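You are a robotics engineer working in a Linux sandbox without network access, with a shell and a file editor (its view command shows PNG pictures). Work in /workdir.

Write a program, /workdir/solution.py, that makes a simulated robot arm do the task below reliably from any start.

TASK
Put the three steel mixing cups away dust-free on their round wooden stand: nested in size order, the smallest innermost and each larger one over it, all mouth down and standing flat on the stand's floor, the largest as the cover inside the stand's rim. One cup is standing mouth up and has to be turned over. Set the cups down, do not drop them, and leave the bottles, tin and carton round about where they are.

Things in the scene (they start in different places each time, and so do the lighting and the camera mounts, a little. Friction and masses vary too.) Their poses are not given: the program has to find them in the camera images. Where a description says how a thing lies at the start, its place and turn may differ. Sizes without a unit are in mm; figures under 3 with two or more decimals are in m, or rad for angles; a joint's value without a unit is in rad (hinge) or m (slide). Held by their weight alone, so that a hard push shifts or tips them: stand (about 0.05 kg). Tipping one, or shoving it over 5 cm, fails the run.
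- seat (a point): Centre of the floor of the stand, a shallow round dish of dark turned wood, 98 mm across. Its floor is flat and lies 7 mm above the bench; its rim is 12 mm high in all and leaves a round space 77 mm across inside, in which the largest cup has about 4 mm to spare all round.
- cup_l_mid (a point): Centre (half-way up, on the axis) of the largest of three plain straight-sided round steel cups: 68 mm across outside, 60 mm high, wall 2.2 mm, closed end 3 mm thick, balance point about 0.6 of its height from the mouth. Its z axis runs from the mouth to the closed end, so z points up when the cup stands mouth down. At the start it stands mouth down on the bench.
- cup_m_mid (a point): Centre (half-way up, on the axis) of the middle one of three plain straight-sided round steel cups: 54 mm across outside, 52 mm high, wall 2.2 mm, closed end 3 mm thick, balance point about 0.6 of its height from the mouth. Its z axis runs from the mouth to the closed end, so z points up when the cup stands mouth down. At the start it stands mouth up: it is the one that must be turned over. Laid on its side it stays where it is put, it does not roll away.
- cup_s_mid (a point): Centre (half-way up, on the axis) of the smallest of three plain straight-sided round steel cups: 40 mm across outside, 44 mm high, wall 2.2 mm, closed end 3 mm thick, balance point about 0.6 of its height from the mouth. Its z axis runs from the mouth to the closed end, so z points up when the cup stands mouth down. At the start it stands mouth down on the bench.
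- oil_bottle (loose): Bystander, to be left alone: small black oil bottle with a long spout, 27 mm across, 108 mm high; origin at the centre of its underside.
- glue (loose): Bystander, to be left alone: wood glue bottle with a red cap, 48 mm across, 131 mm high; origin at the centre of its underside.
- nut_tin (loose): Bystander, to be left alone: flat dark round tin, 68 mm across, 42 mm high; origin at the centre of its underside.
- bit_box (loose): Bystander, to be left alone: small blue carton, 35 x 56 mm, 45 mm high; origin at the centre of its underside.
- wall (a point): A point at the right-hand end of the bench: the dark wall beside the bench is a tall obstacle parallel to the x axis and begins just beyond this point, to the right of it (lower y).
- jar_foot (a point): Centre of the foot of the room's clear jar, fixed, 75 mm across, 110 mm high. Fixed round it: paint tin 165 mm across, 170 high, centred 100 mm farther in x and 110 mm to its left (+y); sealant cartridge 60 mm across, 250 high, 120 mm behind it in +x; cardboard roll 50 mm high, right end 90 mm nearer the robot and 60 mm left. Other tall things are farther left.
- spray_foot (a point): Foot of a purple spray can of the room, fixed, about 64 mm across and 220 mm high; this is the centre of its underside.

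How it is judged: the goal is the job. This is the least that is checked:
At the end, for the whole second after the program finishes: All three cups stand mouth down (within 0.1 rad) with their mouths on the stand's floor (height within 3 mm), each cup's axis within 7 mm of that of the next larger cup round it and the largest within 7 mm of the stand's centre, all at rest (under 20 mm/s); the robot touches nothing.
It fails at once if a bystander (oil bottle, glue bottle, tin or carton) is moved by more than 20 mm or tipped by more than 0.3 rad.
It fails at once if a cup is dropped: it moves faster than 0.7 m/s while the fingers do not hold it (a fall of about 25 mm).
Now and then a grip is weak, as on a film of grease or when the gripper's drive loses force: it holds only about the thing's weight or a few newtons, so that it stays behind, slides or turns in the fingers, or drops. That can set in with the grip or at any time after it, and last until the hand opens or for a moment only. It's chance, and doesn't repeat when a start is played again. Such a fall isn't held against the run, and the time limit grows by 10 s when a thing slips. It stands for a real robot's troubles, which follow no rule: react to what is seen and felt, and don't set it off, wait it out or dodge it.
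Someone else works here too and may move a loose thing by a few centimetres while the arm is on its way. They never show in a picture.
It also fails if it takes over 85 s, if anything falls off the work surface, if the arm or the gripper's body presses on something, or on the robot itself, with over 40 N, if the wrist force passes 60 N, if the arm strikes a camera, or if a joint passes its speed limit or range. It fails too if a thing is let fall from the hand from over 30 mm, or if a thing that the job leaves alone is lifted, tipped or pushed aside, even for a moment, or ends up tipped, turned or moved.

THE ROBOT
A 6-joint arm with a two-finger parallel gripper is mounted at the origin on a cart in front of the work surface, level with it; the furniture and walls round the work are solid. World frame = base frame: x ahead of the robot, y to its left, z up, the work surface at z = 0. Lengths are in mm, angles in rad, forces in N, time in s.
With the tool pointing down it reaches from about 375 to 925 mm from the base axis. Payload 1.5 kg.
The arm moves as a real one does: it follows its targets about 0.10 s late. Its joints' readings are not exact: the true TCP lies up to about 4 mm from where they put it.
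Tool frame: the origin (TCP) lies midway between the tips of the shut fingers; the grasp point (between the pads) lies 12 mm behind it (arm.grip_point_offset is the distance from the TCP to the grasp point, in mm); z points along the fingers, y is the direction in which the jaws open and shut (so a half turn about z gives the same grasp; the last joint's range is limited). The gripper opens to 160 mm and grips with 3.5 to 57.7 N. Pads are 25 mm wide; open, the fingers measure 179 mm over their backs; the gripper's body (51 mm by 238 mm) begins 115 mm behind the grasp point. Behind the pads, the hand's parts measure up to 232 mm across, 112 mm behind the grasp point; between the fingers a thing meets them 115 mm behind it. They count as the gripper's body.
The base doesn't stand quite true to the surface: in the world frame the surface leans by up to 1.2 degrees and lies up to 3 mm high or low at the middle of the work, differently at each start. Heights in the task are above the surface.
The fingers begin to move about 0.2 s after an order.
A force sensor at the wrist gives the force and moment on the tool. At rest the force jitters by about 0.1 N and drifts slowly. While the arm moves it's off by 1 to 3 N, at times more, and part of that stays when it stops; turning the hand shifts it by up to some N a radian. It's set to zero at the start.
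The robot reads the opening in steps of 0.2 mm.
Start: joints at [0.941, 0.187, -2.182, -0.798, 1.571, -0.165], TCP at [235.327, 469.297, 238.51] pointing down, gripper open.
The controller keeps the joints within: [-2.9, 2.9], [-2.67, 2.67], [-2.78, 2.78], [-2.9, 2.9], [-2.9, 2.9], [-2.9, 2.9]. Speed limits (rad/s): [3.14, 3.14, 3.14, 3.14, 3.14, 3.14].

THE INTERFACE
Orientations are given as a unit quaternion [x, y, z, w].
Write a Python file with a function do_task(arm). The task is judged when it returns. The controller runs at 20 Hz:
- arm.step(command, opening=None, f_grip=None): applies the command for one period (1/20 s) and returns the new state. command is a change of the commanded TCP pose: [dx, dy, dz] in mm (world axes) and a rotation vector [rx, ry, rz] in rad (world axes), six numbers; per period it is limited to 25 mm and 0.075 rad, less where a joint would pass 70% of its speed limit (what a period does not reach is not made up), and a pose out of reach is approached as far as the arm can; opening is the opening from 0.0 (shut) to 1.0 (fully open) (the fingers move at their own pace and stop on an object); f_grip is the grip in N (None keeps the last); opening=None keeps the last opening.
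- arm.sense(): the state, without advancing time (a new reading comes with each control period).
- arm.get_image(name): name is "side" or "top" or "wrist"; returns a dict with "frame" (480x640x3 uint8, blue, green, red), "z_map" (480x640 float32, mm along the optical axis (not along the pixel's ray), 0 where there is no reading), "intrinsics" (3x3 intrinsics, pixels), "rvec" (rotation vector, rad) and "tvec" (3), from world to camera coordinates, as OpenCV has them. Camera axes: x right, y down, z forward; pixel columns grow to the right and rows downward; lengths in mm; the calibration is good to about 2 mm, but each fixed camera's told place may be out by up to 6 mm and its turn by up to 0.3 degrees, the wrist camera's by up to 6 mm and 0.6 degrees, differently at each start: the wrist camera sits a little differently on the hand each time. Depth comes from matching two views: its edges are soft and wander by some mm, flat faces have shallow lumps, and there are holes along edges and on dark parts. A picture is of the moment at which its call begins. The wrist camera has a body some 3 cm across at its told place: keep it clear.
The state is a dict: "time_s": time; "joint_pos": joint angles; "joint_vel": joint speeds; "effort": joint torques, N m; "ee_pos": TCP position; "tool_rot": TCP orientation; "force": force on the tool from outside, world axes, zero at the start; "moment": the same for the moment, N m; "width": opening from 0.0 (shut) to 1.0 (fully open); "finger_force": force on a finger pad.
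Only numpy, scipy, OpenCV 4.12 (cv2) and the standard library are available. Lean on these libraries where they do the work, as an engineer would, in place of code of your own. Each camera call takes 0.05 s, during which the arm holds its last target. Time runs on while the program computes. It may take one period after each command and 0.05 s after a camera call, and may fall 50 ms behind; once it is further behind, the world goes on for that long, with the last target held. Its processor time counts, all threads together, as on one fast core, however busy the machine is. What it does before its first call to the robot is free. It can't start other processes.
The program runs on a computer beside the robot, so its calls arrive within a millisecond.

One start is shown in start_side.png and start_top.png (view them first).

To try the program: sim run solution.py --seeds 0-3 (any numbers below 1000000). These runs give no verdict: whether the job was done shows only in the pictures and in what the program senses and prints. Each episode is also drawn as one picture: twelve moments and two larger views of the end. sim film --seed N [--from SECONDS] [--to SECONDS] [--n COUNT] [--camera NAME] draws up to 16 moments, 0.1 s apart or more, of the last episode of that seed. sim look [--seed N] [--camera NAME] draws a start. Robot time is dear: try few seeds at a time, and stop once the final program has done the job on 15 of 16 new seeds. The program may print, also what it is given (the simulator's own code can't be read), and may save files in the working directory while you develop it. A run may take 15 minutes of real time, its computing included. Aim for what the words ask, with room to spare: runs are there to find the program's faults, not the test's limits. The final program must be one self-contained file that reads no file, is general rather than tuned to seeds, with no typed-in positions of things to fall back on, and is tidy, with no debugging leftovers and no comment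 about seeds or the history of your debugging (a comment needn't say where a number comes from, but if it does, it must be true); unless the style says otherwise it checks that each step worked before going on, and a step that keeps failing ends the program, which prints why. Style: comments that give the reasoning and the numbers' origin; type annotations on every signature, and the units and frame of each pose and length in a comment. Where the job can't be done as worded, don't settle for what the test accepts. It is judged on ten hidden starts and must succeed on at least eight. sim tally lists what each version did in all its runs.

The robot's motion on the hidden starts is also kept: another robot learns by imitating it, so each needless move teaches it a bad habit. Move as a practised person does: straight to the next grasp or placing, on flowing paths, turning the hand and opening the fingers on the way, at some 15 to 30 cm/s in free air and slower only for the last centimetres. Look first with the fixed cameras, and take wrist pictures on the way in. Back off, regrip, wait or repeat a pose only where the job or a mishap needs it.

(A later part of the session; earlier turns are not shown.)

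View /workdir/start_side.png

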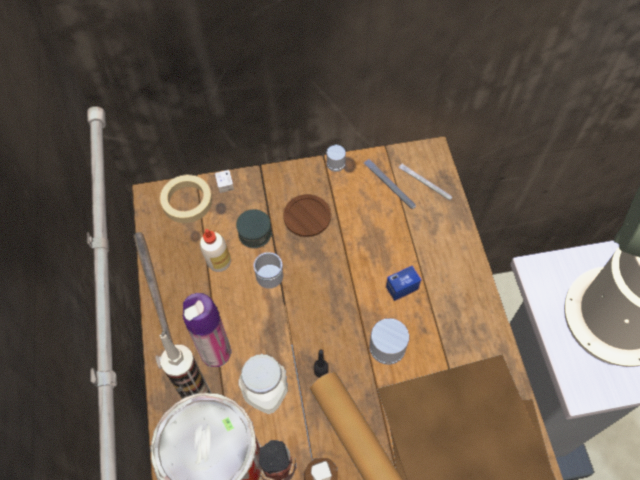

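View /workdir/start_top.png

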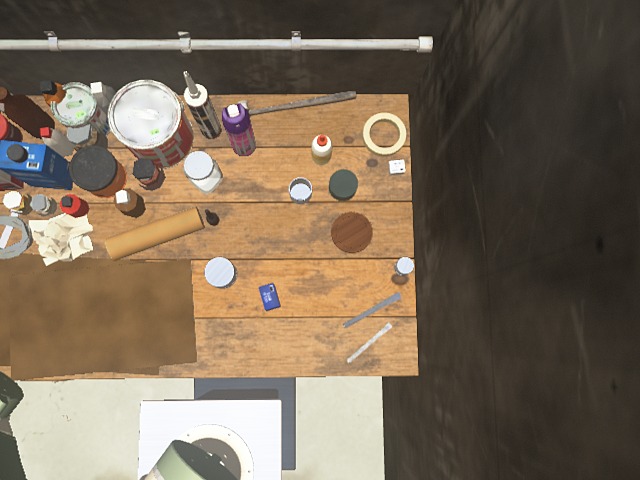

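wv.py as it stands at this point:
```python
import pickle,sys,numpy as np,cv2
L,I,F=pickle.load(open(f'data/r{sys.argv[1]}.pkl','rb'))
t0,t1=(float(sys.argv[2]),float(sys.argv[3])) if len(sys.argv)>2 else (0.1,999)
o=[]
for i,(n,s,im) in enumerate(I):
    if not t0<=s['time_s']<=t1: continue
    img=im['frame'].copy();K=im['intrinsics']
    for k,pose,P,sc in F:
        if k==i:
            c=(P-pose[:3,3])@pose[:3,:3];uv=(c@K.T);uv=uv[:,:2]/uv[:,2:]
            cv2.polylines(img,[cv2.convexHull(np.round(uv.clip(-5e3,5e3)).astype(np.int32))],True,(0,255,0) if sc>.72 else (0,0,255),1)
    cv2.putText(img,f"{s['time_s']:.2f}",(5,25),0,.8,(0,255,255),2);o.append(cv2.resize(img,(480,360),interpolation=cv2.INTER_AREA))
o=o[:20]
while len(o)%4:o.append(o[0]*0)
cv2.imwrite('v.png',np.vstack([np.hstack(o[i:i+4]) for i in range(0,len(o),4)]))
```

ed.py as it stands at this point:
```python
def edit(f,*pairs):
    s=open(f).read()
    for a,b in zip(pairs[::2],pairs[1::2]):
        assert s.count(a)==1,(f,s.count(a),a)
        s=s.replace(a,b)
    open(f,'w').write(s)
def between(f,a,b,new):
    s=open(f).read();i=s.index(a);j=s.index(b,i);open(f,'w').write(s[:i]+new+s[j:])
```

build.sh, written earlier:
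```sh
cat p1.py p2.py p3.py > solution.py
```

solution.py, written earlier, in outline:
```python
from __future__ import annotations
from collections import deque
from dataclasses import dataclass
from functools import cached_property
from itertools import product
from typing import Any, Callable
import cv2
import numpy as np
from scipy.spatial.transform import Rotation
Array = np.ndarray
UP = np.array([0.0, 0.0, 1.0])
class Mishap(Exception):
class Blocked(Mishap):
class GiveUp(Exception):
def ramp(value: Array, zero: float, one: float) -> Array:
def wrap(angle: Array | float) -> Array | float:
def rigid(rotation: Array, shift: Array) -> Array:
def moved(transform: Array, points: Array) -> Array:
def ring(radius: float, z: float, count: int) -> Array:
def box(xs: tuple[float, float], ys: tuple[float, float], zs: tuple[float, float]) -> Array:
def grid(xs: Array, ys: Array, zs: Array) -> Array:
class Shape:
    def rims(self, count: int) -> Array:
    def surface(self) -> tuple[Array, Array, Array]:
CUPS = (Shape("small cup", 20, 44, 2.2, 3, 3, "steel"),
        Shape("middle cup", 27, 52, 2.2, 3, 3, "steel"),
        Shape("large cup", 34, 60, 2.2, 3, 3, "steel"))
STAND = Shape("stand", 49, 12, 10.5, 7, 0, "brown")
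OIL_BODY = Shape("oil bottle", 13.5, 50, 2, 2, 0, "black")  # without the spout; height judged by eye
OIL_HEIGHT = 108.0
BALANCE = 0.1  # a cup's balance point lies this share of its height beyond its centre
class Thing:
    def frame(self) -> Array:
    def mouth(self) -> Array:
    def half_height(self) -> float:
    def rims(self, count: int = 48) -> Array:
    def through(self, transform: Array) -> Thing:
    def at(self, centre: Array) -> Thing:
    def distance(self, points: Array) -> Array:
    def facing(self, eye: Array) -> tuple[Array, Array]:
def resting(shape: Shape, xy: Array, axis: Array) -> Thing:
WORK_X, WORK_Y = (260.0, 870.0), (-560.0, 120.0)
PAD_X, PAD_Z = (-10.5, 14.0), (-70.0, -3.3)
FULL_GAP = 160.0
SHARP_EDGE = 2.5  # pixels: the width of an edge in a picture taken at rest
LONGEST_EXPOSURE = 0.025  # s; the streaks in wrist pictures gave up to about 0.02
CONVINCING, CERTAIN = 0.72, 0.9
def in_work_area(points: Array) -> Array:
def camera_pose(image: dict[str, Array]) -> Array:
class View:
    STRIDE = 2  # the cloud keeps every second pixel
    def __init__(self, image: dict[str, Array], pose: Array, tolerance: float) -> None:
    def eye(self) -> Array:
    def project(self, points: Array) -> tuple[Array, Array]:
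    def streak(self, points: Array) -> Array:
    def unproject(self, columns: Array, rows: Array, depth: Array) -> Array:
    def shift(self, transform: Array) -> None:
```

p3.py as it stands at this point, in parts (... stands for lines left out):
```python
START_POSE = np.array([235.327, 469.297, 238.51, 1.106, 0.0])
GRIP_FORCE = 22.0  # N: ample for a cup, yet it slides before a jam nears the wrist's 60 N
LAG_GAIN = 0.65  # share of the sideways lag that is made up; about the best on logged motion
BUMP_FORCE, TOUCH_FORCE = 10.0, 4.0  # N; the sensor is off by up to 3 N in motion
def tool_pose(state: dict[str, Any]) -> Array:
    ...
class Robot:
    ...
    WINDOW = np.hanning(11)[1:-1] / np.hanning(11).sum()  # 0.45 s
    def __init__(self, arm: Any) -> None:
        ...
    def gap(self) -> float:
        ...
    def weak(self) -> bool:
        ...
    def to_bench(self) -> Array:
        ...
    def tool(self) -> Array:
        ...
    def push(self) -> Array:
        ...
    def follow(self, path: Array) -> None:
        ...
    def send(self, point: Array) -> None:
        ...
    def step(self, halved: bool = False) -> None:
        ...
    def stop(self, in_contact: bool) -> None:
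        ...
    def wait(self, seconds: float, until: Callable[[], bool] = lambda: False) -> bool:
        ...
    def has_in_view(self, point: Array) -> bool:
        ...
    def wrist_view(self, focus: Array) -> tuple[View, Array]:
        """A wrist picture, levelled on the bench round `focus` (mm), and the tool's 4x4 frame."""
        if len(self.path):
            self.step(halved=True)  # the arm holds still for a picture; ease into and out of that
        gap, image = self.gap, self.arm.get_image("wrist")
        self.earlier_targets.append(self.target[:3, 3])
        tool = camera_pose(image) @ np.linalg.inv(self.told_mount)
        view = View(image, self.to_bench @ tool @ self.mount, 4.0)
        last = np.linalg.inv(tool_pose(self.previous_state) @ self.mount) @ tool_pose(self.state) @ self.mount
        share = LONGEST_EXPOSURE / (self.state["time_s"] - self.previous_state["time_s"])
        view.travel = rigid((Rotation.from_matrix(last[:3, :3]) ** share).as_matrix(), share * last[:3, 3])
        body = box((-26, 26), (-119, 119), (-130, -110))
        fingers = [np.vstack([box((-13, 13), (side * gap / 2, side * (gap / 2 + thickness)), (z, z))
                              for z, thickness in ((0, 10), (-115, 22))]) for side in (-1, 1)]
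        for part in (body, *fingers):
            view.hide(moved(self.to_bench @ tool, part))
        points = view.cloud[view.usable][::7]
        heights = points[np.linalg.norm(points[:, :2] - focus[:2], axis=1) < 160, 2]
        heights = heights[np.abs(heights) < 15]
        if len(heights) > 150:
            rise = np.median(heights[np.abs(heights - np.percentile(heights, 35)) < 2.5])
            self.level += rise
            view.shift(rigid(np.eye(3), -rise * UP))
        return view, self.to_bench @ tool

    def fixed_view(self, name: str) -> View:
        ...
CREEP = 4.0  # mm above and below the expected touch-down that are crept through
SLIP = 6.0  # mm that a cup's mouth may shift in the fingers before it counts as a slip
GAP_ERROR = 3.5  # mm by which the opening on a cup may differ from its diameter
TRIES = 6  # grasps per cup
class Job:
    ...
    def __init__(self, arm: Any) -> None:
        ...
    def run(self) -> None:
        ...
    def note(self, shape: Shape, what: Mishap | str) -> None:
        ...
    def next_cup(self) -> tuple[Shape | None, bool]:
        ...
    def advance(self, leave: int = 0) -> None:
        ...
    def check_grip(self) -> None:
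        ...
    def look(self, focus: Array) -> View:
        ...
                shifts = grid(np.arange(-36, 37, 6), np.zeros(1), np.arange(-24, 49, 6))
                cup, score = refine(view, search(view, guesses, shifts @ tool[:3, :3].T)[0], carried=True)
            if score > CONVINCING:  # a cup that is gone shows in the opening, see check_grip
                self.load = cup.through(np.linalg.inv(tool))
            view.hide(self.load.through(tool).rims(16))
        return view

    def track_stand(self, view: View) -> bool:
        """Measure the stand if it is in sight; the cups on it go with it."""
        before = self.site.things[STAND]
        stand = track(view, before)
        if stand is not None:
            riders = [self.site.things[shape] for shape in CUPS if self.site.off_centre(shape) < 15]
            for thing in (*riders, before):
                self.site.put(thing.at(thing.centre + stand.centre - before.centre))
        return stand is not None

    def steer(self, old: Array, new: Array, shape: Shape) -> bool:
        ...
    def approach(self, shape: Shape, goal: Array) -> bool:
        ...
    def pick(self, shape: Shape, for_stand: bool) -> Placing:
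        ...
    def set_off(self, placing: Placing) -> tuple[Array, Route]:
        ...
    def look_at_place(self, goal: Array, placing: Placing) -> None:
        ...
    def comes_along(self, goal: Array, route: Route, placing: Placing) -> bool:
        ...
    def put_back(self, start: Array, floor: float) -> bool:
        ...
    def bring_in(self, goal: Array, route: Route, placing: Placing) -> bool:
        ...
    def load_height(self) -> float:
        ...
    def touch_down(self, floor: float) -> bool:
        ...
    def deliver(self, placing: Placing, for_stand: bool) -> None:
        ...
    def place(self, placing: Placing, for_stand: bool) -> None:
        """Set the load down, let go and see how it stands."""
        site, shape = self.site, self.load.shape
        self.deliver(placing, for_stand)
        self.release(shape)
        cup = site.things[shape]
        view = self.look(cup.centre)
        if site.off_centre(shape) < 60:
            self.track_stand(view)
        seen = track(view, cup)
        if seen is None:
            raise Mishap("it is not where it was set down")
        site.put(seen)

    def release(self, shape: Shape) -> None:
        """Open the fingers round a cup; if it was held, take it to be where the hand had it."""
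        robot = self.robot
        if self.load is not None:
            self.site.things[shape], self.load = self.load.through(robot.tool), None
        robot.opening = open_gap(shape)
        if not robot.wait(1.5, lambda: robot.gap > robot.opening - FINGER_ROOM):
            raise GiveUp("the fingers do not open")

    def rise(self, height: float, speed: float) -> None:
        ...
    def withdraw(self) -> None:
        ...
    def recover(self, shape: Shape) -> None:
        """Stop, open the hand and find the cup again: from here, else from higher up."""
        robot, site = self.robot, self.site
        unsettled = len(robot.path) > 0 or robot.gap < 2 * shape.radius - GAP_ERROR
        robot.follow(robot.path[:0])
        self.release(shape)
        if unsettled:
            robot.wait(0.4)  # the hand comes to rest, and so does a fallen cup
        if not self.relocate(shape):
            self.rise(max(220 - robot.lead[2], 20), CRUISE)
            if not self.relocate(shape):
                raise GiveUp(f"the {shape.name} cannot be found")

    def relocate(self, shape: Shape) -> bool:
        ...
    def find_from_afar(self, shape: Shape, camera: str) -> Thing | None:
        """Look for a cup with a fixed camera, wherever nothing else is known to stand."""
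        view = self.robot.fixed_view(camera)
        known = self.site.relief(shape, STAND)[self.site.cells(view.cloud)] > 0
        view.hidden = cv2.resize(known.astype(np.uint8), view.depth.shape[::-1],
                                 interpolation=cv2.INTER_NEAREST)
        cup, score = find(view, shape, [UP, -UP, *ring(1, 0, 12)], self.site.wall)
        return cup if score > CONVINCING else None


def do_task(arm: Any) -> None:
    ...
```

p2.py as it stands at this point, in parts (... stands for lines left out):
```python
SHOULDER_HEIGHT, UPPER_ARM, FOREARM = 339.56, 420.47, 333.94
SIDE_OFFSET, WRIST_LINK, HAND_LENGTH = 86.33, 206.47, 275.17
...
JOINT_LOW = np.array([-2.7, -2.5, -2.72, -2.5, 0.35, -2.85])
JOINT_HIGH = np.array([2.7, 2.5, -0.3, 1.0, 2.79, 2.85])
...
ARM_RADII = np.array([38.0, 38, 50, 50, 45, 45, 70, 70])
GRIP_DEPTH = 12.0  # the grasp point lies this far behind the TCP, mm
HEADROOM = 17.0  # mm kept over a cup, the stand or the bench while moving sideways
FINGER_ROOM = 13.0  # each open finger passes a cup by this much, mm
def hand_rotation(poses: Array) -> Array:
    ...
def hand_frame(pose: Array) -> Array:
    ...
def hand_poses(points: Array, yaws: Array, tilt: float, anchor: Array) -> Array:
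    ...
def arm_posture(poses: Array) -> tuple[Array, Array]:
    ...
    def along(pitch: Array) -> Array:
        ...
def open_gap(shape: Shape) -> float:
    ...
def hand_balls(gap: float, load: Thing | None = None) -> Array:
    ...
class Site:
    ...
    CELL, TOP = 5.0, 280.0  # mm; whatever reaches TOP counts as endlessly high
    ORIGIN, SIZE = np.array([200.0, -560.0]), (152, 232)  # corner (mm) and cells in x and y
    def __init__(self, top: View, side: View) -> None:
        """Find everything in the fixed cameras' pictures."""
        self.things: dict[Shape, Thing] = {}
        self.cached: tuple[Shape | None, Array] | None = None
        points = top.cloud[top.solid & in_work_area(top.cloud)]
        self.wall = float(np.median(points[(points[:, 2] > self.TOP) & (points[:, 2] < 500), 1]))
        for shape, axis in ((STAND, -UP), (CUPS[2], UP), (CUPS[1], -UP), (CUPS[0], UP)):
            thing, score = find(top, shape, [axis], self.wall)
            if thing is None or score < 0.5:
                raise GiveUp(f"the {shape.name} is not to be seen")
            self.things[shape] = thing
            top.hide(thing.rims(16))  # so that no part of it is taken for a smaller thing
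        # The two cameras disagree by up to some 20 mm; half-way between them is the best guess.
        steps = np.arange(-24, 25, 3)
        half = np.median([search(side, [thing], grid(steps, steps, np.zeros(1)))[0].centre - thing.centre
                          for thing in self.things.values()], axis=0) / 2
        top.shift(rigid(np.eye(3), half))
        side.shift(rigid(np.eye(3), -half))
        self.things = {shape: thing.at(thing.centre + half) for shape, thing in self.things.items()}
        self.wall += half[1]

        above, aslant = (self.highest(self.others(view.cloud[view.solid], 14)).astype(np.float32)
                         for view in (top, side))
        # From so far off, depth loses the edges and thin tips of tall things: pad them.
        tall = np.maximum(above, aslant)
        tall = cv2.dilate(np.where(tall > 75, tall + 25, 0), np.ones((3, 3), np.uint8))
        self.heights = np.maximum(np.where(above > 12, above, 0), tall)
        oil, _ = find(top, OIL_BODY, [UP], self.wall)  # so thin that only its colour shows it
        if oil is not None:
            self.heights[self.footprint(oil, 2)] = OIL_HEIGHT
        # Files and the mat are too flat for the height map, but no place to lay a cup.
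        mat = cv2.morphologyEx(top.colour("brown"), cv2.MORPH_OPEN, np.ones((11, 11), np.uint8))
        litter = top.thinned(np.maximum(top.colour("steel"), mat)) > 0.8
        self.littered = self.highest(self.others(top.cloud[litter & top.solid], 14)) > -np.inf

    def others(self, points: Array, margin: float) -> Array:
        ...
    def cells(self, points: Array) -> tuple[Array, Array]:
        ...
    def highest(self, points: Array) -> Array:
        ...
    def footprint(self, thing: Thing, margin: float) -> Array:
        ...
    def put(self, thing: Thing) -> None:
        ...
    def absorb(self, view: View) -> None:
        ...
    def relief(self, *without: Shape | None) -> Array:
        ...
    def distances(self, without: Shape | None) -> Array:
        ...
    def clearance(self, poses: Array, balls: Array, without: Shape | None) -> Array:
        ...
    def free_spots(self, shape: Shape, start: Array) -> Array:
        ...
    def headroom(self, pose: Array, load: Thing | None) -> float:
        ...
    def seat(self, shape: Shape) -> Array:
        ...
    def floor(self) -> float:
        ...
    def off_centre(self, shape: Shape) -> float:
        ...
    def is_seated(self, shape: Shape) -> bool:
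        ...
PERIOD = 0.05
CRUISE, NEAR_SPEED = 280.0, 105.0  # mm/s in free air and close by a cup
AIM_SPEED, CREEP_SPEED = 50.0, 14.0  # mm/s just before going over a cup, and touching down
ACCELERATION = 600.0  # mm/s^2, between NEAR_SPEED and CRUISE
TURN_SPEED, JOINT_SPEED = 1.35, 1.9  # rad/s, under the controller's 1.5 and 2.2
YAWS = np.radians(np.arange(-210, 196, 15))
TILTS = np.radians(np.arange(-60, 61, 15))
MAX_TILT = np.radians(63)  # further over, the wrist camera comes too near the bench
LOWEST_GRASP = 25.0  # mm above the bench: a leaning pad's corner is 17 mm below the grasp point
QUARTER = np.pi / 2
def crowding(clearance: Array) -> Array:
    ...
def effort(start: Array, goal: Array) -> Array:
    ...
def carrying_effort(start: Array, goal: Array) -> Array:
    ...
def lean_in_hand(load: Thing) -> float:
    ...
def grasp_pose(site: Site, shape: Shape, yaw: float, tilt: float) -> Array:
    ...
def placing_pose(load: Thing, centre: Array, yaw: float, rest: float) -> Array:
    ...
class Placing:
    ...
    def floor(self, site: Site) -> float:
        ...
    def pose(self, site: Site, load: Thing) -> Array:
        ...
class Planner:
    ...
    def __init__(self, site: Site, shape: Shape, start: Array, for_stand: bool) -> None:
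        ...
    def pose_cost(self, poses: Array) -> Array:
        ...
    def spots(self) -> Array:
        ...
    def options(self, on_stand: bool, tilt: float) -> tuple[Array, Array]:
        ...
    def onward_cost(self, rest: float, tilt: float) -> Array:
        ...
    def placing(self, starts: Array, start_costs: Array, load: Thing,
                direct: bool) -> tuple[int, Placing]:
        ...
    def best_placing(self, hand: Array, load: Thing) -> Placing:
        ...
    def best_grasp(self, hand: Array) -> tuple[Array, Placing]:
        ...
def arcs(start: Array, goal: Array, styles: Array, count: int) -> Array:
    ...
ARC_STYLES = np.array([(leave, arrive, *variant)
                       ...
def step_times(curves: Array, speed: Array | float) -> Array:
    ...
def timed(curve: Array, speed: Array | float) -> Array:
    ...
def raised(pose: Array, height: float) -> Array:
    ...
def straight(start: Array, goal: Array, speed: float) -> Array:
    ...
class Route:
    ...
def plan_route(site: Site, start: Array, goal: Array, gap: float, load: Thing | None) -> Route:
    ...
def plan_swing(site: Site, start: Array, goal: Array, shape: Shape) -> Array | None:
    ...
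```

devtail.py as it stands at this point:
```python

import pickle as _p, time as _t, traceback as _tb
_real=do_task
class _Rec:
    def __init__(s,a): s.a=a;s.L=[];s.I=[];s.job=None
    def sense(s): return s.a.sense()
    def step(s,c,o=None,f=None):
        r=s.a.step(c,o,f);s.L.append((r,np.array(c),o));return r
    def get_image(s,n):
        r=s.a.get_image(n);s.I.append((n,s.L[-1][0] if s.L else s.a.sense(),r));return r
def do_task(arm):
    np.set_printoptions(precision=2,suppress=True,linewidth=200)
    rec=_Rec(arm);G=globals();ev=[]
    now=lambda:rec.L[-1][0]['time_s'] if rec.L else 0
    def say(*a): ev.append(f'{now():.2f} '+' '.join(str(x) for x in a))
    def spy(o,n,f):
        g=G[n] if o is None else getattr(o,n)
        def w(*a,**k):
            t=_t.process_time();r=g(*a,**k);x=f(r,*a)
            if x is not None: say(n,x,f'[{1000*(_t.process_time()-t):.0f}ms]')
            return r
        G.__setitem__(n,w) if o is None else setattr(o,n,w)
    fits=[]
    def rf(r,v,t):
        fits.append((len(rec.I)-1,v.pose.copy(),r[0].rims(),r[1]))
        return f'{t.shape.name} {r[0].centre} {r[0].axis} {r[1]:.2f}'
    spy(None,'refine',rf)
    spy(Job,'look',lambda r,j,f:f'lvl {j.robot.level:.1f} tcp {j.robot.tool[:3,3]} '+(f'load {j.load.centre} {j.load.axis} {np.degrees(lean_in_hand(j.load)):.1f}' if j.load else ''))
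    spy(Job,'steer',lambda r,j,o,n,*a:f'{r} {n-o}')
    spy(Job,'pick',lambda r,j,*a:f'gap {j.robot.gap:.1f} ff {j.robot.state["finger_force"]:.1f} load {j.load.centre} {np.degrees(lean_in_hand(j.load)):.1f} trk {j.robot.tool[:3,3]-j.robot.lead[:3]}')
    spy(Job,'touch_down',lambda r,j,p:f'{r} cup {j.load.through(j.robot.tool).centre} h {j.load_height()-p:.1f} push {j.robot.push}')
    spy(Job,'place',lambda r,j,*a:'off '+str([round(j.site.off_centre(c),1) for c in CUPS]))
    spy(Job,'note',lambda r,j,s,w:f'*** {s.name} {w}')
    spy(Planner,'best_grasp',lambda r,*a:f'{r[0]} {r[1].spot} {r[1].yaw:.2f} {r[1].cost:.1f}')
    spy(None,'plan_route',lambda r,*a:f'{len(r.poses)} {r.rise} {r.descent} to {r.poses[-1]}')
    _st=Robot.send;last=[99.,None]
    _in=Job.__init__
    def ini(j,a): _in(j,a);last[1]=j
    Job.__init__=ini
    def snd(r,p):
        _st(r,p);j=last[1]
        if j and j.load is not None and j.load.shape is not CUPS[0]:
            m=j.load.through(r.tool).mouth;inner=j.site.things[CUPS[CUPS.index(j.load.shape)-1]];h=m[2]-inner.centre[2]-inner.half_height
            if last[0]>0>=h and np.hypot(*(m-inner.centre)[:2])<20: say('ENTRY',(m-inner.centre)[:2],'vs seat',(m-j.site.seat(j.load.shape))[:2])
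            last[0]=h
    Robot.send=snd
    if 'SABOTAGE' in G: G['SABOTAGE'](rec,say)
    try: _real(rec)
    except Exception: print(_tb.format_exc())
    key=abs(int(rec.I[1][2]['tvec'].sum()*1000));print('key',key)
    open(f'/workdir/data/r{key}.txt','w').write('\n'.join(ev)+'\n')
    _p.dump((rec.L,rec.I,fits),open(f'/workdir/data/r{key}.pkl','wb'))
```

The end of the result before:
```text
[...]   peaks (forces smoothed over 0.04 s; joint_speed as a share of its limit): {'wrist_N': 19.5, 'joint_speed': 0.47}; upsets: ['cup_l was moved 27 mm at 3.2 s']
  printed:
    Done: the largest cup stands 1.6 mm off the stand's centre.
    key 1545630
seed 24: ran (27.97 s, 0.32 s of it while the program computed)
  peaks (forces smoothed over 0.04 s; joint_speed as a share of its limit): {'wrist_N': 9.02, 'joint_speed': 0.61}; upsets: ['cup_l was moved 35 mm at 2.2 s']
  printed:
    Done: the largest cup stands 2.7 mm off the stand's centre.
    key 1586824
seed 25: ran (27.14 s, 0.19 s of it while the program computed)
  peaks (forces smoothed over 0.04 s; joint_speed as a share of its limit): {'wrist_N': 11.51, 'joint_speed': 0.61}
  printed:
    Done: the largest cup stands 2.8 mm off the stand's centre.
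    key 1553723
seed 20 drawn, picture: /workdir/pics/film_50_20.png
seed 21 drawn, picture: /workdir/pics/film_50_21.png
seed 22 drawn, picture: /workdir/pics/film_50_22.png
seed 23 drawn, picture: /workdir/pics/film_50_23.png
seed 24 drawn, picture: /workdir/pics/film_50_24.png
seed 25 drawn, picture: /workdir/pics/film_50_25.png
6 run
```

```bash
cd /workdir && awk '$1>19 && $1<26' data/r1578336.txt; for k in 1578336 1607746 1612052 1545630 1586824 1553723; do echo $k; grep -E 'ENTRY|place off|touch_down|steer False' data/r$k.txt; grep refine data/r$k.txt | awk '$(NF-1)<0.88 && $(NF-1)>0.5'; done; python3 wv.py 1578336 19 24
```

View /workdir/v.png

```text
19.31 look lvl -5.9 tcp [ 571.35 -365.68   25.3 ]  [42ms]
19.31 refine stand [ 575.74 -372.61    5.5 ] [ 0. -0. -1.] 0.19 [24ms]
19.31 refine stand [ 574.3  -377.53    1.33] [ 0. -0. -1.] 0.39 [24ms]
19.31 refine middle cup [ 575.26 -363.03   32.98] [-0.01 -0.01  1.  ] 1.00 [24ms]
19.31 place off [1.6, 1.5, 210.6] [584ms]
19.31 best_grasp [ 502.92 -164.04   24.     -0.79    0.  ] None -0.79 2.7 [104ms]
19.31 plan_route 45 8 11 to [ 502.92 -164.04   24.     -0.79    0.  ] [52ms]
21.16 look lvl -4.6 tcp [ 510.83 -186.2    94.95]  [23ms]
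21.16 refine large cup [ 494.09 -149.23   30.7 ] [ 0.02 -0.12  0.99] 0.16 [16ms]
21.16 refine large cup [ 481.41 -140.72   29.76] [-0.01 -0.01  1.  ] 0.69 [12ms]
21.16 note *** large cup it is not where it was [0ms]
21.66 look lvl -4.7 tcp [ 501.49 -162.63   68.49]  [36ms]
21.66 refine stand [ 576.24 -363.12    7.4 ] [-0.  0. -1.] 0.00 [24ms]
21.66 refine stand [ 576.24 -363.12    7.4 ] [-0.  0. -1.] 0.00 [24ms]
21.66 refine large cup [ 489.   -144.7    28.36] [-0.12  0.02  0.99] 0.40 [19ms]
21.66 refine large cup [ 481.73 -140.46   29.54] [-0.   -0.01  1.  ] 1.00 [16ms]
21.66 best_grasp [ 481.73 -140.46   23.54   -0.79    0.  ] None -0.79 1.4 [116ms]
21.66 plan_route 21 2 11 to [ 481.73 -140.46   23.54   -0.79    0.  ] [48ms]
22.21 look lvl -4.7 tcp [ 498.77 -159.65   88.81]  [40ms]
22.21 refine large cup [ 481.78 -140.43   29.39] [-0.   -0.01  1.  ] 1.00 [24ms]
22.21 steer True [ 0.05  0.03 -0.14  0.    0.  ] [32ms]
23.51 pick gap 67.7 ff 22.0 load [-1.    0.   -5.62] -0.1 trk [ 0.87 -0.56  0.39] [369ms]
23.51 plan_route 42 3 17 to [ 575.32 -363.38   35.18   -0.79    0.  ] [16ms]
23.96 refine large cup [ 482.02 -142.76   47.26] [ 0.   -0.02  1.  ] 1.00 [23ms]
23.96 look lvl -5.2 tcp [ 482.54 -143.58   41.49] load [-0.96 -0.21 -5.76] [ 0.01  0.01 -1.  ] -0.8 [50ms]
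23.96 refine stand [ 573.96 -362.3     5.79] [ 0.  0. -1.] 0.00 [18ms]
23.96 refine stand [ 573.96 -362.3     5.79] [ 0.  0. -1.] 0.00 [15ms]
24.81 refine large cup [ 549.39 -302.77  107.  ] [ 0.   -0.02  1.  ] 1.00 [24ms]
24.81 look lvl -4.1 tcp [ 549.92 -303.73  101.57] load [-1.06 -0.3  -5.43] [ 0.01  0.01 -1.  ] -0.6 [71ms]
24.81 refine stand [ 575.16 -363.64    5.77] [ 0.  0. -1.] 0.98 [22ms]
24.81 steer True [ 1.06 -1.63  0.17  0.    0.01] [33ms]
25.61 ENTRY [ 0.7  -0.57] vs seat [ 1.35 -0.94]
1578336
7.00 touch_down True cup [ 575.92 -364.47   28.2 ] h -0.5 push [-0.45  0.02  4.82] [49ms]
7.35 place off [1.6, 154.6, 212.5] [710ms]
12.91 touch_down True cup [420.29 -39.45  28.09] h 1.0 push [-1.58  2.24  5.3 ] [45ms]
13.26 place off [1.6, 364.4, 212.5] [570ms]
18.11 ENTRY [ 0.28 -0.76] vs seat [ 1.08 -0.89]
18.96 touch_down True cup [ 575.4  -362.91   32.32] h -0.6 push [-1.18  2.39  4.15] [44ms]
19.31 place off [1.6, 1.5, 210.6] [584ms]
25.61 ENTRY [ 0.7  -0.57] vs seat [ 1.35 -0.94]
26.61 touch_down True cup [ 576.82 -364.81   36.12] h -1.1 push [-3.04  2.25  9.87] [48ms]
26.96 place off [1.6, 1.5, 2.3] [589ms]
21.16 refine large cup [ 481.41 -140.72   29.76] [-0.01 -0.01  1.  ] 0.69 [12ms]
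1607746
6.22 touch_down True cup [ 579.24 -125.47   28.81] h -0.6 push [-0.45  1.26  4.98] [54ms]
6.57 place off [1.6, 120.3, 126.9] [642ms]
11.72 touch_down True cup [ 446.33 -183.77   27.13] h 0.1 push [-1.14 -0.61  6.08] [46ms]
12.07 place off [1.6, 146.9, 126.9] [609ms]
16.52 ENTRY [ 1.06 -0.49] vs seat [ 1.72 -0.07]
17.27 touch_down True cup [ 580.19 -127.78   33.17] h -0.2 push [-1.53 -1.24  4.93] [51ms]
17.62 place off [1.6, 1.5, 125.6] [772ms]
21.92 ENTRY [ 0.24 -0.52] vs seat [ 0.99 -0.66]
22.82 touch_down True cup [ 579.83 -126.68   36.94] h -0.2 push [-1.94  1.71  6.69] [39ms]
23.17 place off [1.6, 1.5, 2.1] [585ms]
1612052
7.51 touch_down True cup [ 593.19 -159.34   29.22] h -0.3 push [-4.76  2.8   9.85] [45ms]
7.86 place off [1.3, 128.6, 192.1] [664ms]
12.81 touch_down True cup [ 471.5  -234.63   27.47] h 0.5 push [-3.33  2.14  9.35] [50ms]
13.16 place off [1.3, 141.9, 192.1] [603ms]
17.31 ENTRY [ 1.35 -0.02] vs seat [ 1.98 -0.07]
18.11 touch_down True cup [ 593.77 -160.24   33.45] h -0.5 push [-5.48 -0.19  6.83] [39ms]
18.46 place off [1.3, 2.6, 192.6] [599ms]
23.11 ENTRY [ 0.16 -0.8 ] vs seat [ 1.46 -0.96]
23.96 touch_down True cup [ 595.71 -159.26   37.79] h 0.0 push [-0.82  0.99  4.73] [39ms]
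24.31 place off [1.3, 2.6, 3.1] [605ms]
1545630
7.62 touch_down True cup [ 391.68 -216.58   28.86] h -0.0 push [-1.5   0.72  4.85] [41ms]
7.97 place off [0.5, 226.8, 150.0] [668ms]
13.28 touch_down True cup [446.22  -9.9   25.71] h -1.3 push [-2.51  2.83  8.16] [47ms]
13.62 place off [0.5, 213.7, 150.0] [543ms]
17.68 ENTRY [ 1.64 -0.24] vs seat [ 1.77 -0.44]
18.52 touch_down True cup [ 392.07 -214.68   32.49] h -0.6 push [-1.04  3.84  6.16] [43ms]
18.88 place off [0.5, 1.1, 150.2] [747ms]
20.43 steer False [25.89 23.38  0.19  0.    0.  ] [0ms]
24.23 ENTRY [ 0.13 -0.23] vs seat [ 0.41 -0.68]
25.12 touch_down True cup [ 392.84 -217.66   36.83] h -0.3 push [-3.56  3.23 11.71] [31ms]
25.48 place off [0.5, 1.1, 1.7] [431ms]
23.43 refine large cup [ 452.6  -215.66  105.35] [0.01 0.   1.  ] 0.83 [28ms]
1586824
6.70 touch_down True cup [ 649.63 -283.1    29.09] h -0.1 push [-2.42  1.92  7.76] [58ms]
7.05 place off [1.4, 150.0, 261.5] [637ms]
12.17 touch_down True cup [ 521.82 -309.77   27.33] h 0.3 push [1.43 1.28 5.23] [52ms]
12.52 place off [1.4, 129.8, 261.5] [572ms]
17.22 ENTRY [ 2.04 -1.82] vs seat [ 2.71 -1.66]
17.97 touch_down True cup [ 651.11 -283.69   32.74] h -0.6 push [ 0.9  -2.52 10.05] [57ms]
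18.32 place off [1.4, 2.5, 260.8] [763ms]
20.27 steer False [-30.74 -17.22   0.09   0.     0.  ] [0ms]
24.32 ENTRY [ 0.16 -1.14] vs seat [ 1.4  -1.32]
25.22 touch_down True cup [ 651.7  -283.51   37.47] h 0.2 push [-1.91  0.93  5.11] [74ms]
25.57 place off [1.4, 2.5, 2.9] [921ms]
20.27 refine large cup [462.09 -93.68  30.01] [ 0.03 -0.02  1.  ] 0.55 [20ms]
1553723
6.43 touch_down True cup [ 670.3  -132.52   28.77] h -0.9 push [-1.67  0.26  7.73] [63ms]
6.78 place off [0.8, 274.4, 153.5] [708ms]
12.44 touch_down True cup [ 370.97 -307.95   26.81] h -0.3 push [-2.06  1.39  5.97] [56ms]
12.79 place off [0.8, 347.5, 153.5] [526ms]
17.59 ENTRY [ 0.61 -0.15] vs seat [0.91 0.15]
18.44 touch_down True cup [ 670.94 -132.28   32.85] h -0.3 push [-3.01  0.55  5.23] [55ms]
18.79 place off [0.8, 1.5, 154.0] [875ms]
23.44 ENTRY [ 1.76 -0.55] vs seat [ 2.53 -0.52]
24.39 touch_down True cup [ 671.67 -132.75   36.8 ] h -1.0 push [-2.42  0.35  6.02] [64ms]
24.74 place off [0.8, 1.5, 2.4] [784ms]
4.68 refine stand [ 671.29 -132.72    6.36] [ 0.  0. -1.] 0.85 [24ms]
18.79 refine stand [ 669.07 -132.65    5.56] [ 0.  0. -1.] 0.67 [16ms]
18.79 refine stand [ 669.04 -132.65    5.64] [ 0.  0. -1.] 0.67 [28ms]
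```

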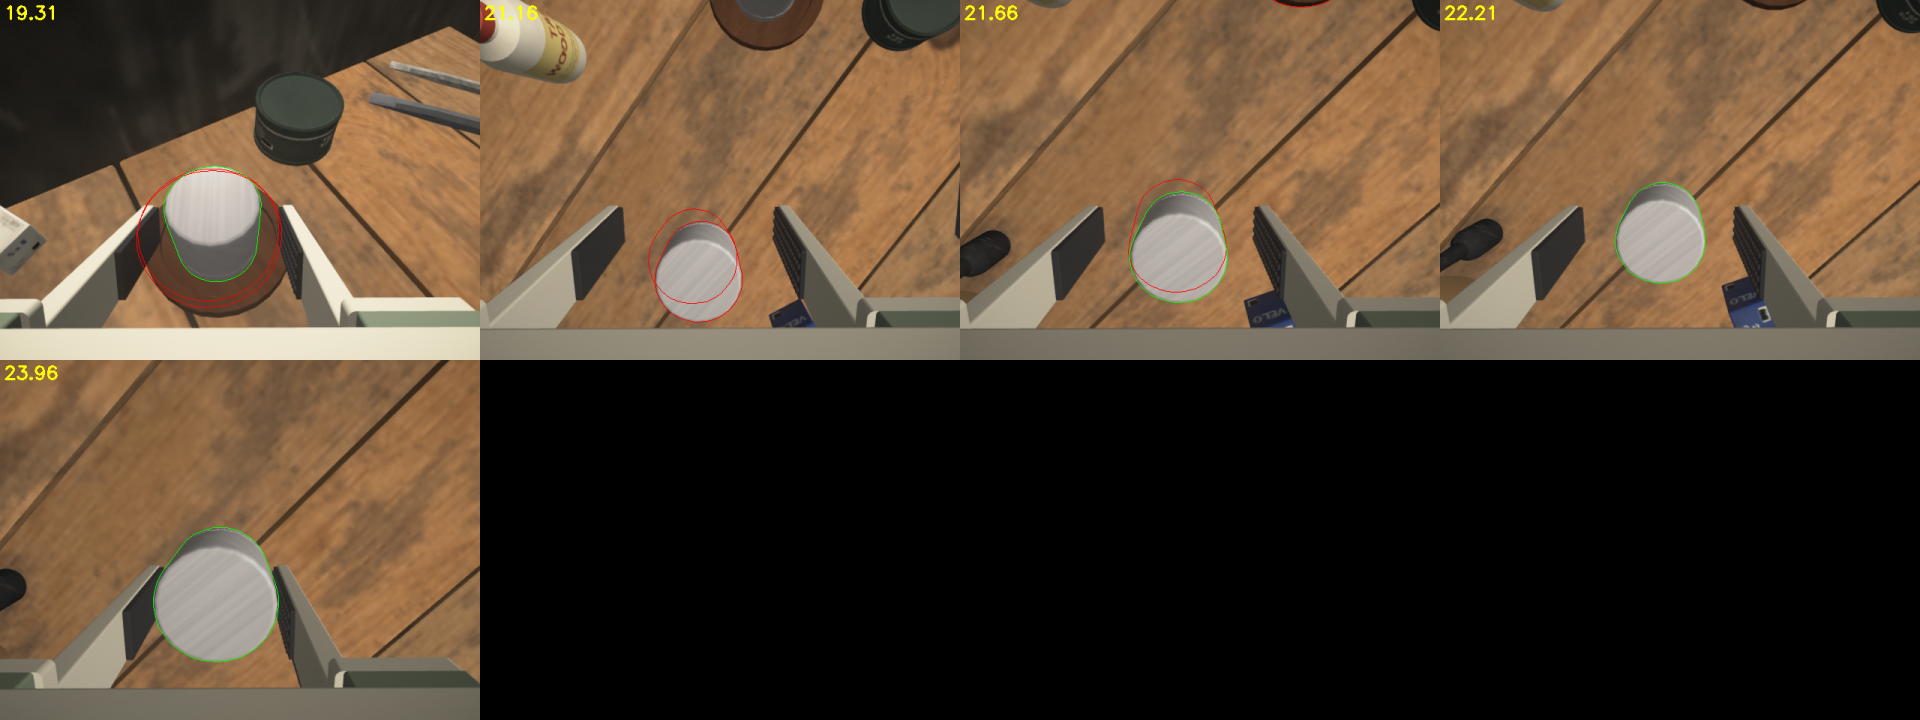

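```bash
cd /workdir && cat > t13.py <<'E'
from solution import *
import pickle
np.set_printoptions(precision=2,suppress=True,linewidth=220)
L,I,fits=pickle.load(open('data/r1578336.pkl','rb'))
for i,pose,rims,score in fits:
  n,st,im=I[i]
  if abs(score-.69)<.01:
    a,c=rims[:48].mean(0),rims[96:].mean(0);t=Thing(CUPS[2],(a+c)/2,(c-a)/60);v=View(im,pose,4.)
    p=t.facing(v.eye)[0];px,e=v.project(p);print((read(v.depth,px)-e).round());print(read(v.colour('steel'),px))
    b,nr=outline(v,t.rims(24),32);o=3.5*nr@v.pose[:3,:2].T
    for q in(b-o,b+o): px,e=v.project(q);print((read(v.depth,px)-e).round(),read(v.colour('steel'),px))
    cv2.imwrite('v.png',np.hstack([im['frame'],cv2.applyColorMap((im['z_map']*.7).clip(0,255).astype('u1'),2)]))
E
python3 t13.py
```

View /workdir/v.png

```text
[-1.  1.  1.  1.  0. -1.  0.  1. -0.  0.  1.  0. -0.  1.  1. -1.  1. -0. -1. -0.  0. -1. -0.  1. -0.  1.  3.  1.  2.  1.  0.  0.  0.  1.  0. -0.]
[1. 1. 1. 1. 1. 1. 1. 1. 1. 1. 1. 1. 1. 1. 1. 1. 1. 1. 1. 1. 1. 1. 1. 1. 1. 1. 1. 1. 1. 1. 1. 1. 1. 1. 1. 1.]
[ -3.  -3.  -1.  -2.  -4.  -2.  -3.  -3.  -3.  -3.  -3.  -2.  -2.  -4.  -2.  -3. -22. -41. -45. -29. -17. -16. -15. -14. -17. -17. -28. -34. -46. -33. -10.  -3.] [1. 1. 1. 1. 1. 1. 1. 1. 1. 1. 1. 1. 1. 1. 1. 1. 1. 1. 1. 1. 1. 1. 1. 1. 1. 1. 1. 1. 1. 1. 1. 1.]
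[  60.   59.   61.   61.   61.   61.   55. -256.   62.   62.   59.   60.   60.   60.   60.   54.   39.   17.   -0.   -1.   -0.   -1.   -1.   -1.   -1.   -1.    1.   -0.    6.   28.   52.   60.] [0. 0. 0. 0. 0. 0. 0. 0. 0. 0. 0. 0. 0. 0. 0. 0. 0. 0. 0. 0. 0. 0. 0. 0. 0. 0. 0. 0. 0. 0. 0. 0.]
```

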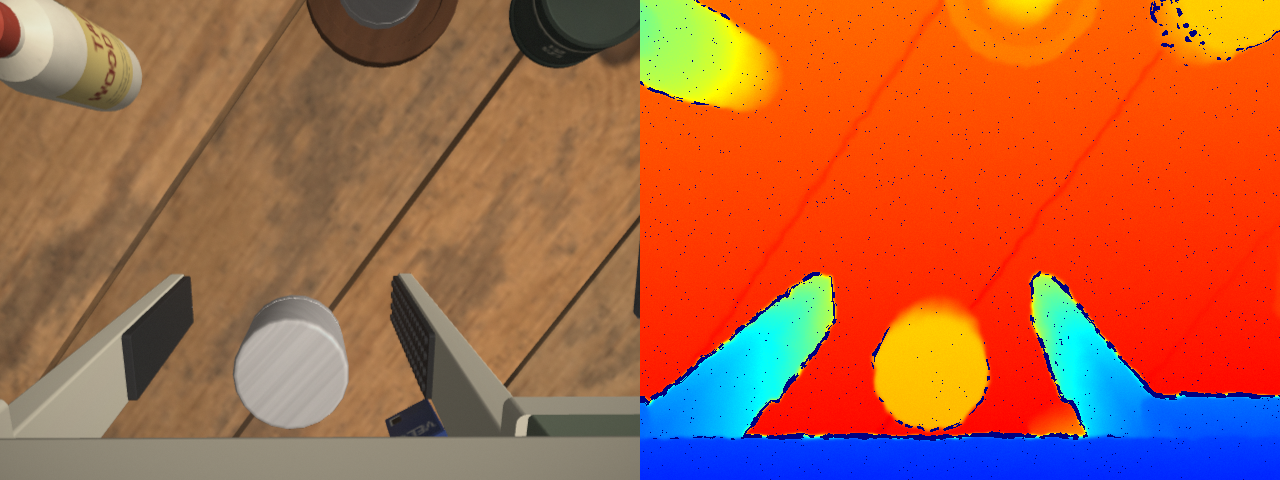

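```bash
cd /workdir && cat >> t13.py <<'E'
    from scipy.spatial.transform import Rotation
    tm=np.linalg.inv(tool_pose(I[0][1]))@camera_pose(I[0][2]);m=calibrate_wrist(I[0][2],tm,I[0][1]['width']*160);print(tm,m)
    tool=pose@np.linalg.inv(m);gap=st['width']*160
    print(likeness(v,t,np.zeros((1,3)),v.hidden))
    v.hide(moved(tool,box((-26, 26), (-119, 119), (-130, -110))))
    print(likeness(v,t,np.zeros((1,3)),v.hidden), len(t.shape.surface[0]))
    f=im['frame'].copy();f[v.hidden>0]//=2;cv2.imwrite('v.png',f)
E
python3 t13.py | tail -12
```

```text
[1. 1. 1. 1. 1. 1. 1. 1. 1. 1. 1. 1. 1. 1. 1. 1. 1. 1. 1. 1. 1. 1. 1. 1. 1. 1. 1. 1. 1. 1. 1. 1. 1. 1. 1. 1.]
[ -3.  -3.  -1.  -2.  -4.  -2.  -3.  -3.  -3.  -3.  -3.  -2.  -2.  -4.  -2.  -3. -22. -41. -45. -29. -17. -16. -15. -14. -17. -17. -28. -34. -46. -33. -10.  -3.] [1. 1. 1. 1. 1. 1. 1. 1. 1. 1. 1. 1. 1. 1. 1. 1. 1. 1. 1. 1. 1. 1. 1. 1. 1. 1. 1. 1. 1. 1. 1. 1.]
[  60.   59.   61.   61.   61.   61.   55. -256.   62.   62.   59.   60.   60.   60.   60.   54.   39.   17.   -0.   -1.   -0.   -1.   -1.   -1.   -1.   -1.    1.   -0.    6.   28.   52.   60.] [0. 0. 0. 0. 0. 0. 0. 0. 0. 0. 0. 0. 0. 0. 0. 0. 0. 0. 0. 0. 0. 0. 0. 0. 0. 0. 0. 0. 0. 0. 0. 0.]
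[[  -0.     -0.98   -0.22   69.45]
 [   1.     -0.     -0.     13.09]
 [   0.     -0.22    0.98 -199.96]
 [   0.      0.      0.      1.  ]] [[  -0.     -0.98   -0.21   69.41]
 [   1.     -0.      0.     11.77]
 [  -0.     -0.21    0.98 -198.02]
 [   0.      0.      0.      1.  ]]
[1.]
[0.69] 272
```

```bash
cd /workdir && cat > t14.py <<'E'
from solution import *
import pickle
out=[]
for key in (1578336,1607746):
  L,I,fits=pickle.load(open(f'data/r{key}.pkl','rb'))
  tm=np.linalg.inv(tool_pose(I[0][1]))@camera_pose(I[0][2]);m=calibrate_wrist(I[0][2],tm,I[0][1]['width']*160)
  row=[]
  for i in (3,5,-5):
    n,st,im=I[i];gap=st['width']*160;v=View(im,m,4.)
    parts=[box((-26,26),(-119,119),(-140,-124))]
    for side in(-1,1):
      parts.append(np.vstack([box((-13, 13), (side * gap / 2, side * (gap / 2 + thickness)), (z, z)) for z, thickness in ((0, 10), (-115, 22))]))
      parts.append(box((-26,26),(side*(gap/2+8),side*119),(-130,-110)))
    for p in parts: v.hide(p)
    f=im['frame'].copy();f[v.hidden>0,2]=255;row.append(f)
  out.append(np.hstack(row))
cv2.imwrite('v.png',np.vstack(out))
E
python3 t14.py
```

View /workdir/v.png

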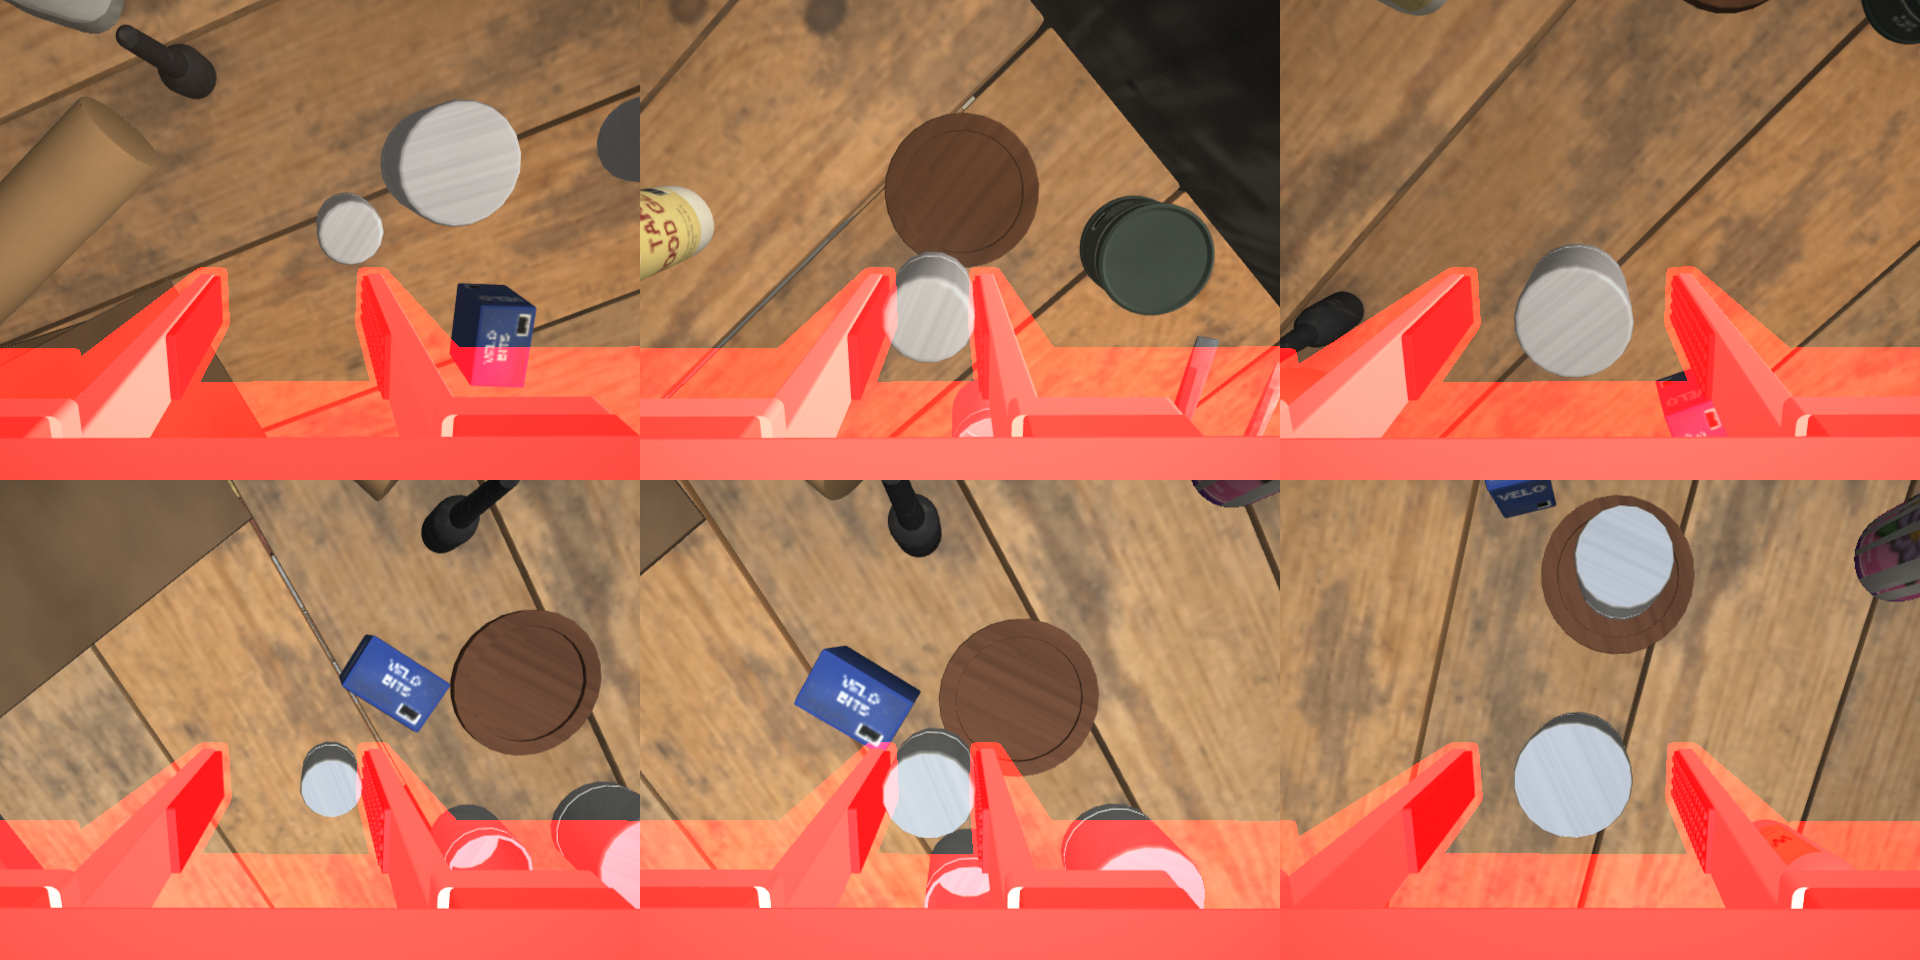

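```bash
cd /workdir && python3 - <<'E'
from ed import *
edit('p3.py','body = box((-26, 26), (-119, 119), (-130, -110))','body = box((-26, 26), (-119, 119), (-140, -127))',
'''        self.release(shape)
        cup = site.things[shape]
''','''        self.let_go(shape)
        if placing.spot is None:
            self.check_waiting(CUPS[CUPS.index(shape) + 1:])  # the fingers take 0.2 s to start
        self.await_fingers()
        cup = site.things[shape]
''',
'''        self.release(shape)
        if unsettled''','''        self.let_go(shape)
        self.await_fingers()
        if unsettled''',
'view = self.robot.fixed_view(camera)','view = self.fixed_view(camera)',
'''    def track_stand(self''','''    def fixed_view(self, camera: str) -> View:
        """A picture from a fixed camera, brought into line with the site's map."""
        view = self.robot.fixed_view(camera)
        view.shift(rigid(np.eye(3), self.site.camera_shifts[camera]))
        return view

    def check_waiting(self, shapes: tuple[Shape, ...]) -> None:
        """See with the fixed cameras whether someone has moved these cups, so that the hand can
        go straight to them. One that the arm hides from both is left to the wrist camera."""
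        site, steps, unseen = self.site, np.arange(-60, 61, 5), list(shapes)
        for camera in ("top", "side"):
            if not unseen:
                return
            view = self.fixed_view(camera)
            for shape in unseen[:]:
                cup, score = search(view, [site.things[shape]], grid(steps, steps, np.zeros(1)))
                if score > 0.8:
                    unseen.remove(shape)
                    if np.linalg.norm(cup.centre - site.things[shape].centre) > 12:  # beyond noise
                        site.put(cup)

    def track_stand(self''')
between('p3.py','    def release(self','    def rise(','''    def let_go(self, shape: Shape) -> None:
        """Order the fingers open round a cup; if it was held, take it to be where the hand had it."""
        robot = self.robot
        if self.load is not None:
            self.site.things[shape], self.load = self.load.through(robot.tool), None
        robot.opening = open_gap(shape)
        robot.step()

    def await_fingers(self) -> None:
        """Wait until the fingers are half-way from the cup to their ordered opening."""
        robot = self.robot
        if not robot.wait(1.5, lambda: robot.gap > robot.opening - FINGER_ROOM):
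            raise GiveUp("the fingers do not open")

''')
edit('p2.py','''        top.shift(rigid(np.eye(3), half))
''','''        self.camera_shifts = {"top": half, "side": -half}  # mm
        top.shift(rigid(np.eye(3), half))
''')
edit('devtail.py',"    spy(Job,'note'","    spy(None,'search',lambda r,v,g,s:f'{r[0].shape.name} {r[0].centre-g[0].centre} {r[1]:.2f}' if v.tolerance>10 else None)\n    spy(Job,'check_waiting',lambda r,*a:'')\n    spy(Job,'note'")
E
sh build.sh; sim run dev.py --seeds 23-28
```

```text
seed 23: ran (27.34 s, 0.29 s of it while the program computed)
  peaks (forces smoothed over 0.04 s; joint_speed as a share of its limit): {'wrist_N': 19.27, 'joint_speed': 0.54}; upsets: ['cup_l was moved 27 mm at 3.2 s']
  printed:
    Done: the largest cup stands 1.6 mm off the stand's centre.
    key 1545630
seed 24: ran (27.67 s, 0.32 s of it while the program computed)
  peaks (forces smoothed over 0.04 s; joint_speed as a share of its limit): {'wrist_N': 23.61, 'joint_speed': 0.6}; upsets: ['cup_l was moved 35 mm at 2.2 s']
  printed:
    21.7 s, large cup: the hand met something
    Done: the largest cup stands 2.8 mm off the stand's centre.
    key 1586824
seed 25: ran (27.0 s, 0.2 s of it while the program computed)
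  peaks (forces smoothed over 0.04 s; joint_speed as a share of its limit): {'wrist_N': 8.82, 'joint_speed': 0.61}
  printed:
    Done: the largest cup stands 2.4 mm off the stand's centre.
    key 1553723
seed 26: ran (31.33 s, 0.68 s of it while the program computed)
  peaks (forces smoothed over 0.04 s; joint_speed as a share of its limit): {'wrist_N': 22.08, 'joint_speed': 0.6}
  printed:
    20.6 s, middle cup: it is not where it was set down
    Done: the largest cup stands 2.6 mm off the stand's centre.
    key 1593752
seed 27: ran (26.1 s, 0.3 s of it while the program computed)
  peaks (forces smoothed over 0.04 s; joint_speed as a share of its limit): {'wrist_N': 13.81, 'joint_speed': 0.5}; upsets: ['cup_l was moved 32 mm at 2.9 s']
  printed:
    Done: the largest cup stands 2.0 mm off the stand's centre.
    key 1563482
seed 28: ran (28.01 s, 0.26 s of it while the program computed)
  peaks (forces smoothed over 0.04 s; joint_speed as a share of its limit): {'wrist_N': 12.31, 'joint_speed': 0.61}
  printed:
    Done: the largest cup stands 2.1 mm off the stand's centre.
    key 1565250
seed 23 drawn, picture: /workdir/pics/film_56_23.png
seed 24 drawn, picture: /workdir/pics/film_56_24.png
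seed 25 drawn, picture: /workdir/pics/film_56_25.png
seed 26 drawn, picture: /workdir/pics/film_56_26.png
seed 27 drawn, picture: /workdir/pics/film_56_27.png
seed 28 drawn, picture: /workdir/pics/film_56_28.png
6 run
```

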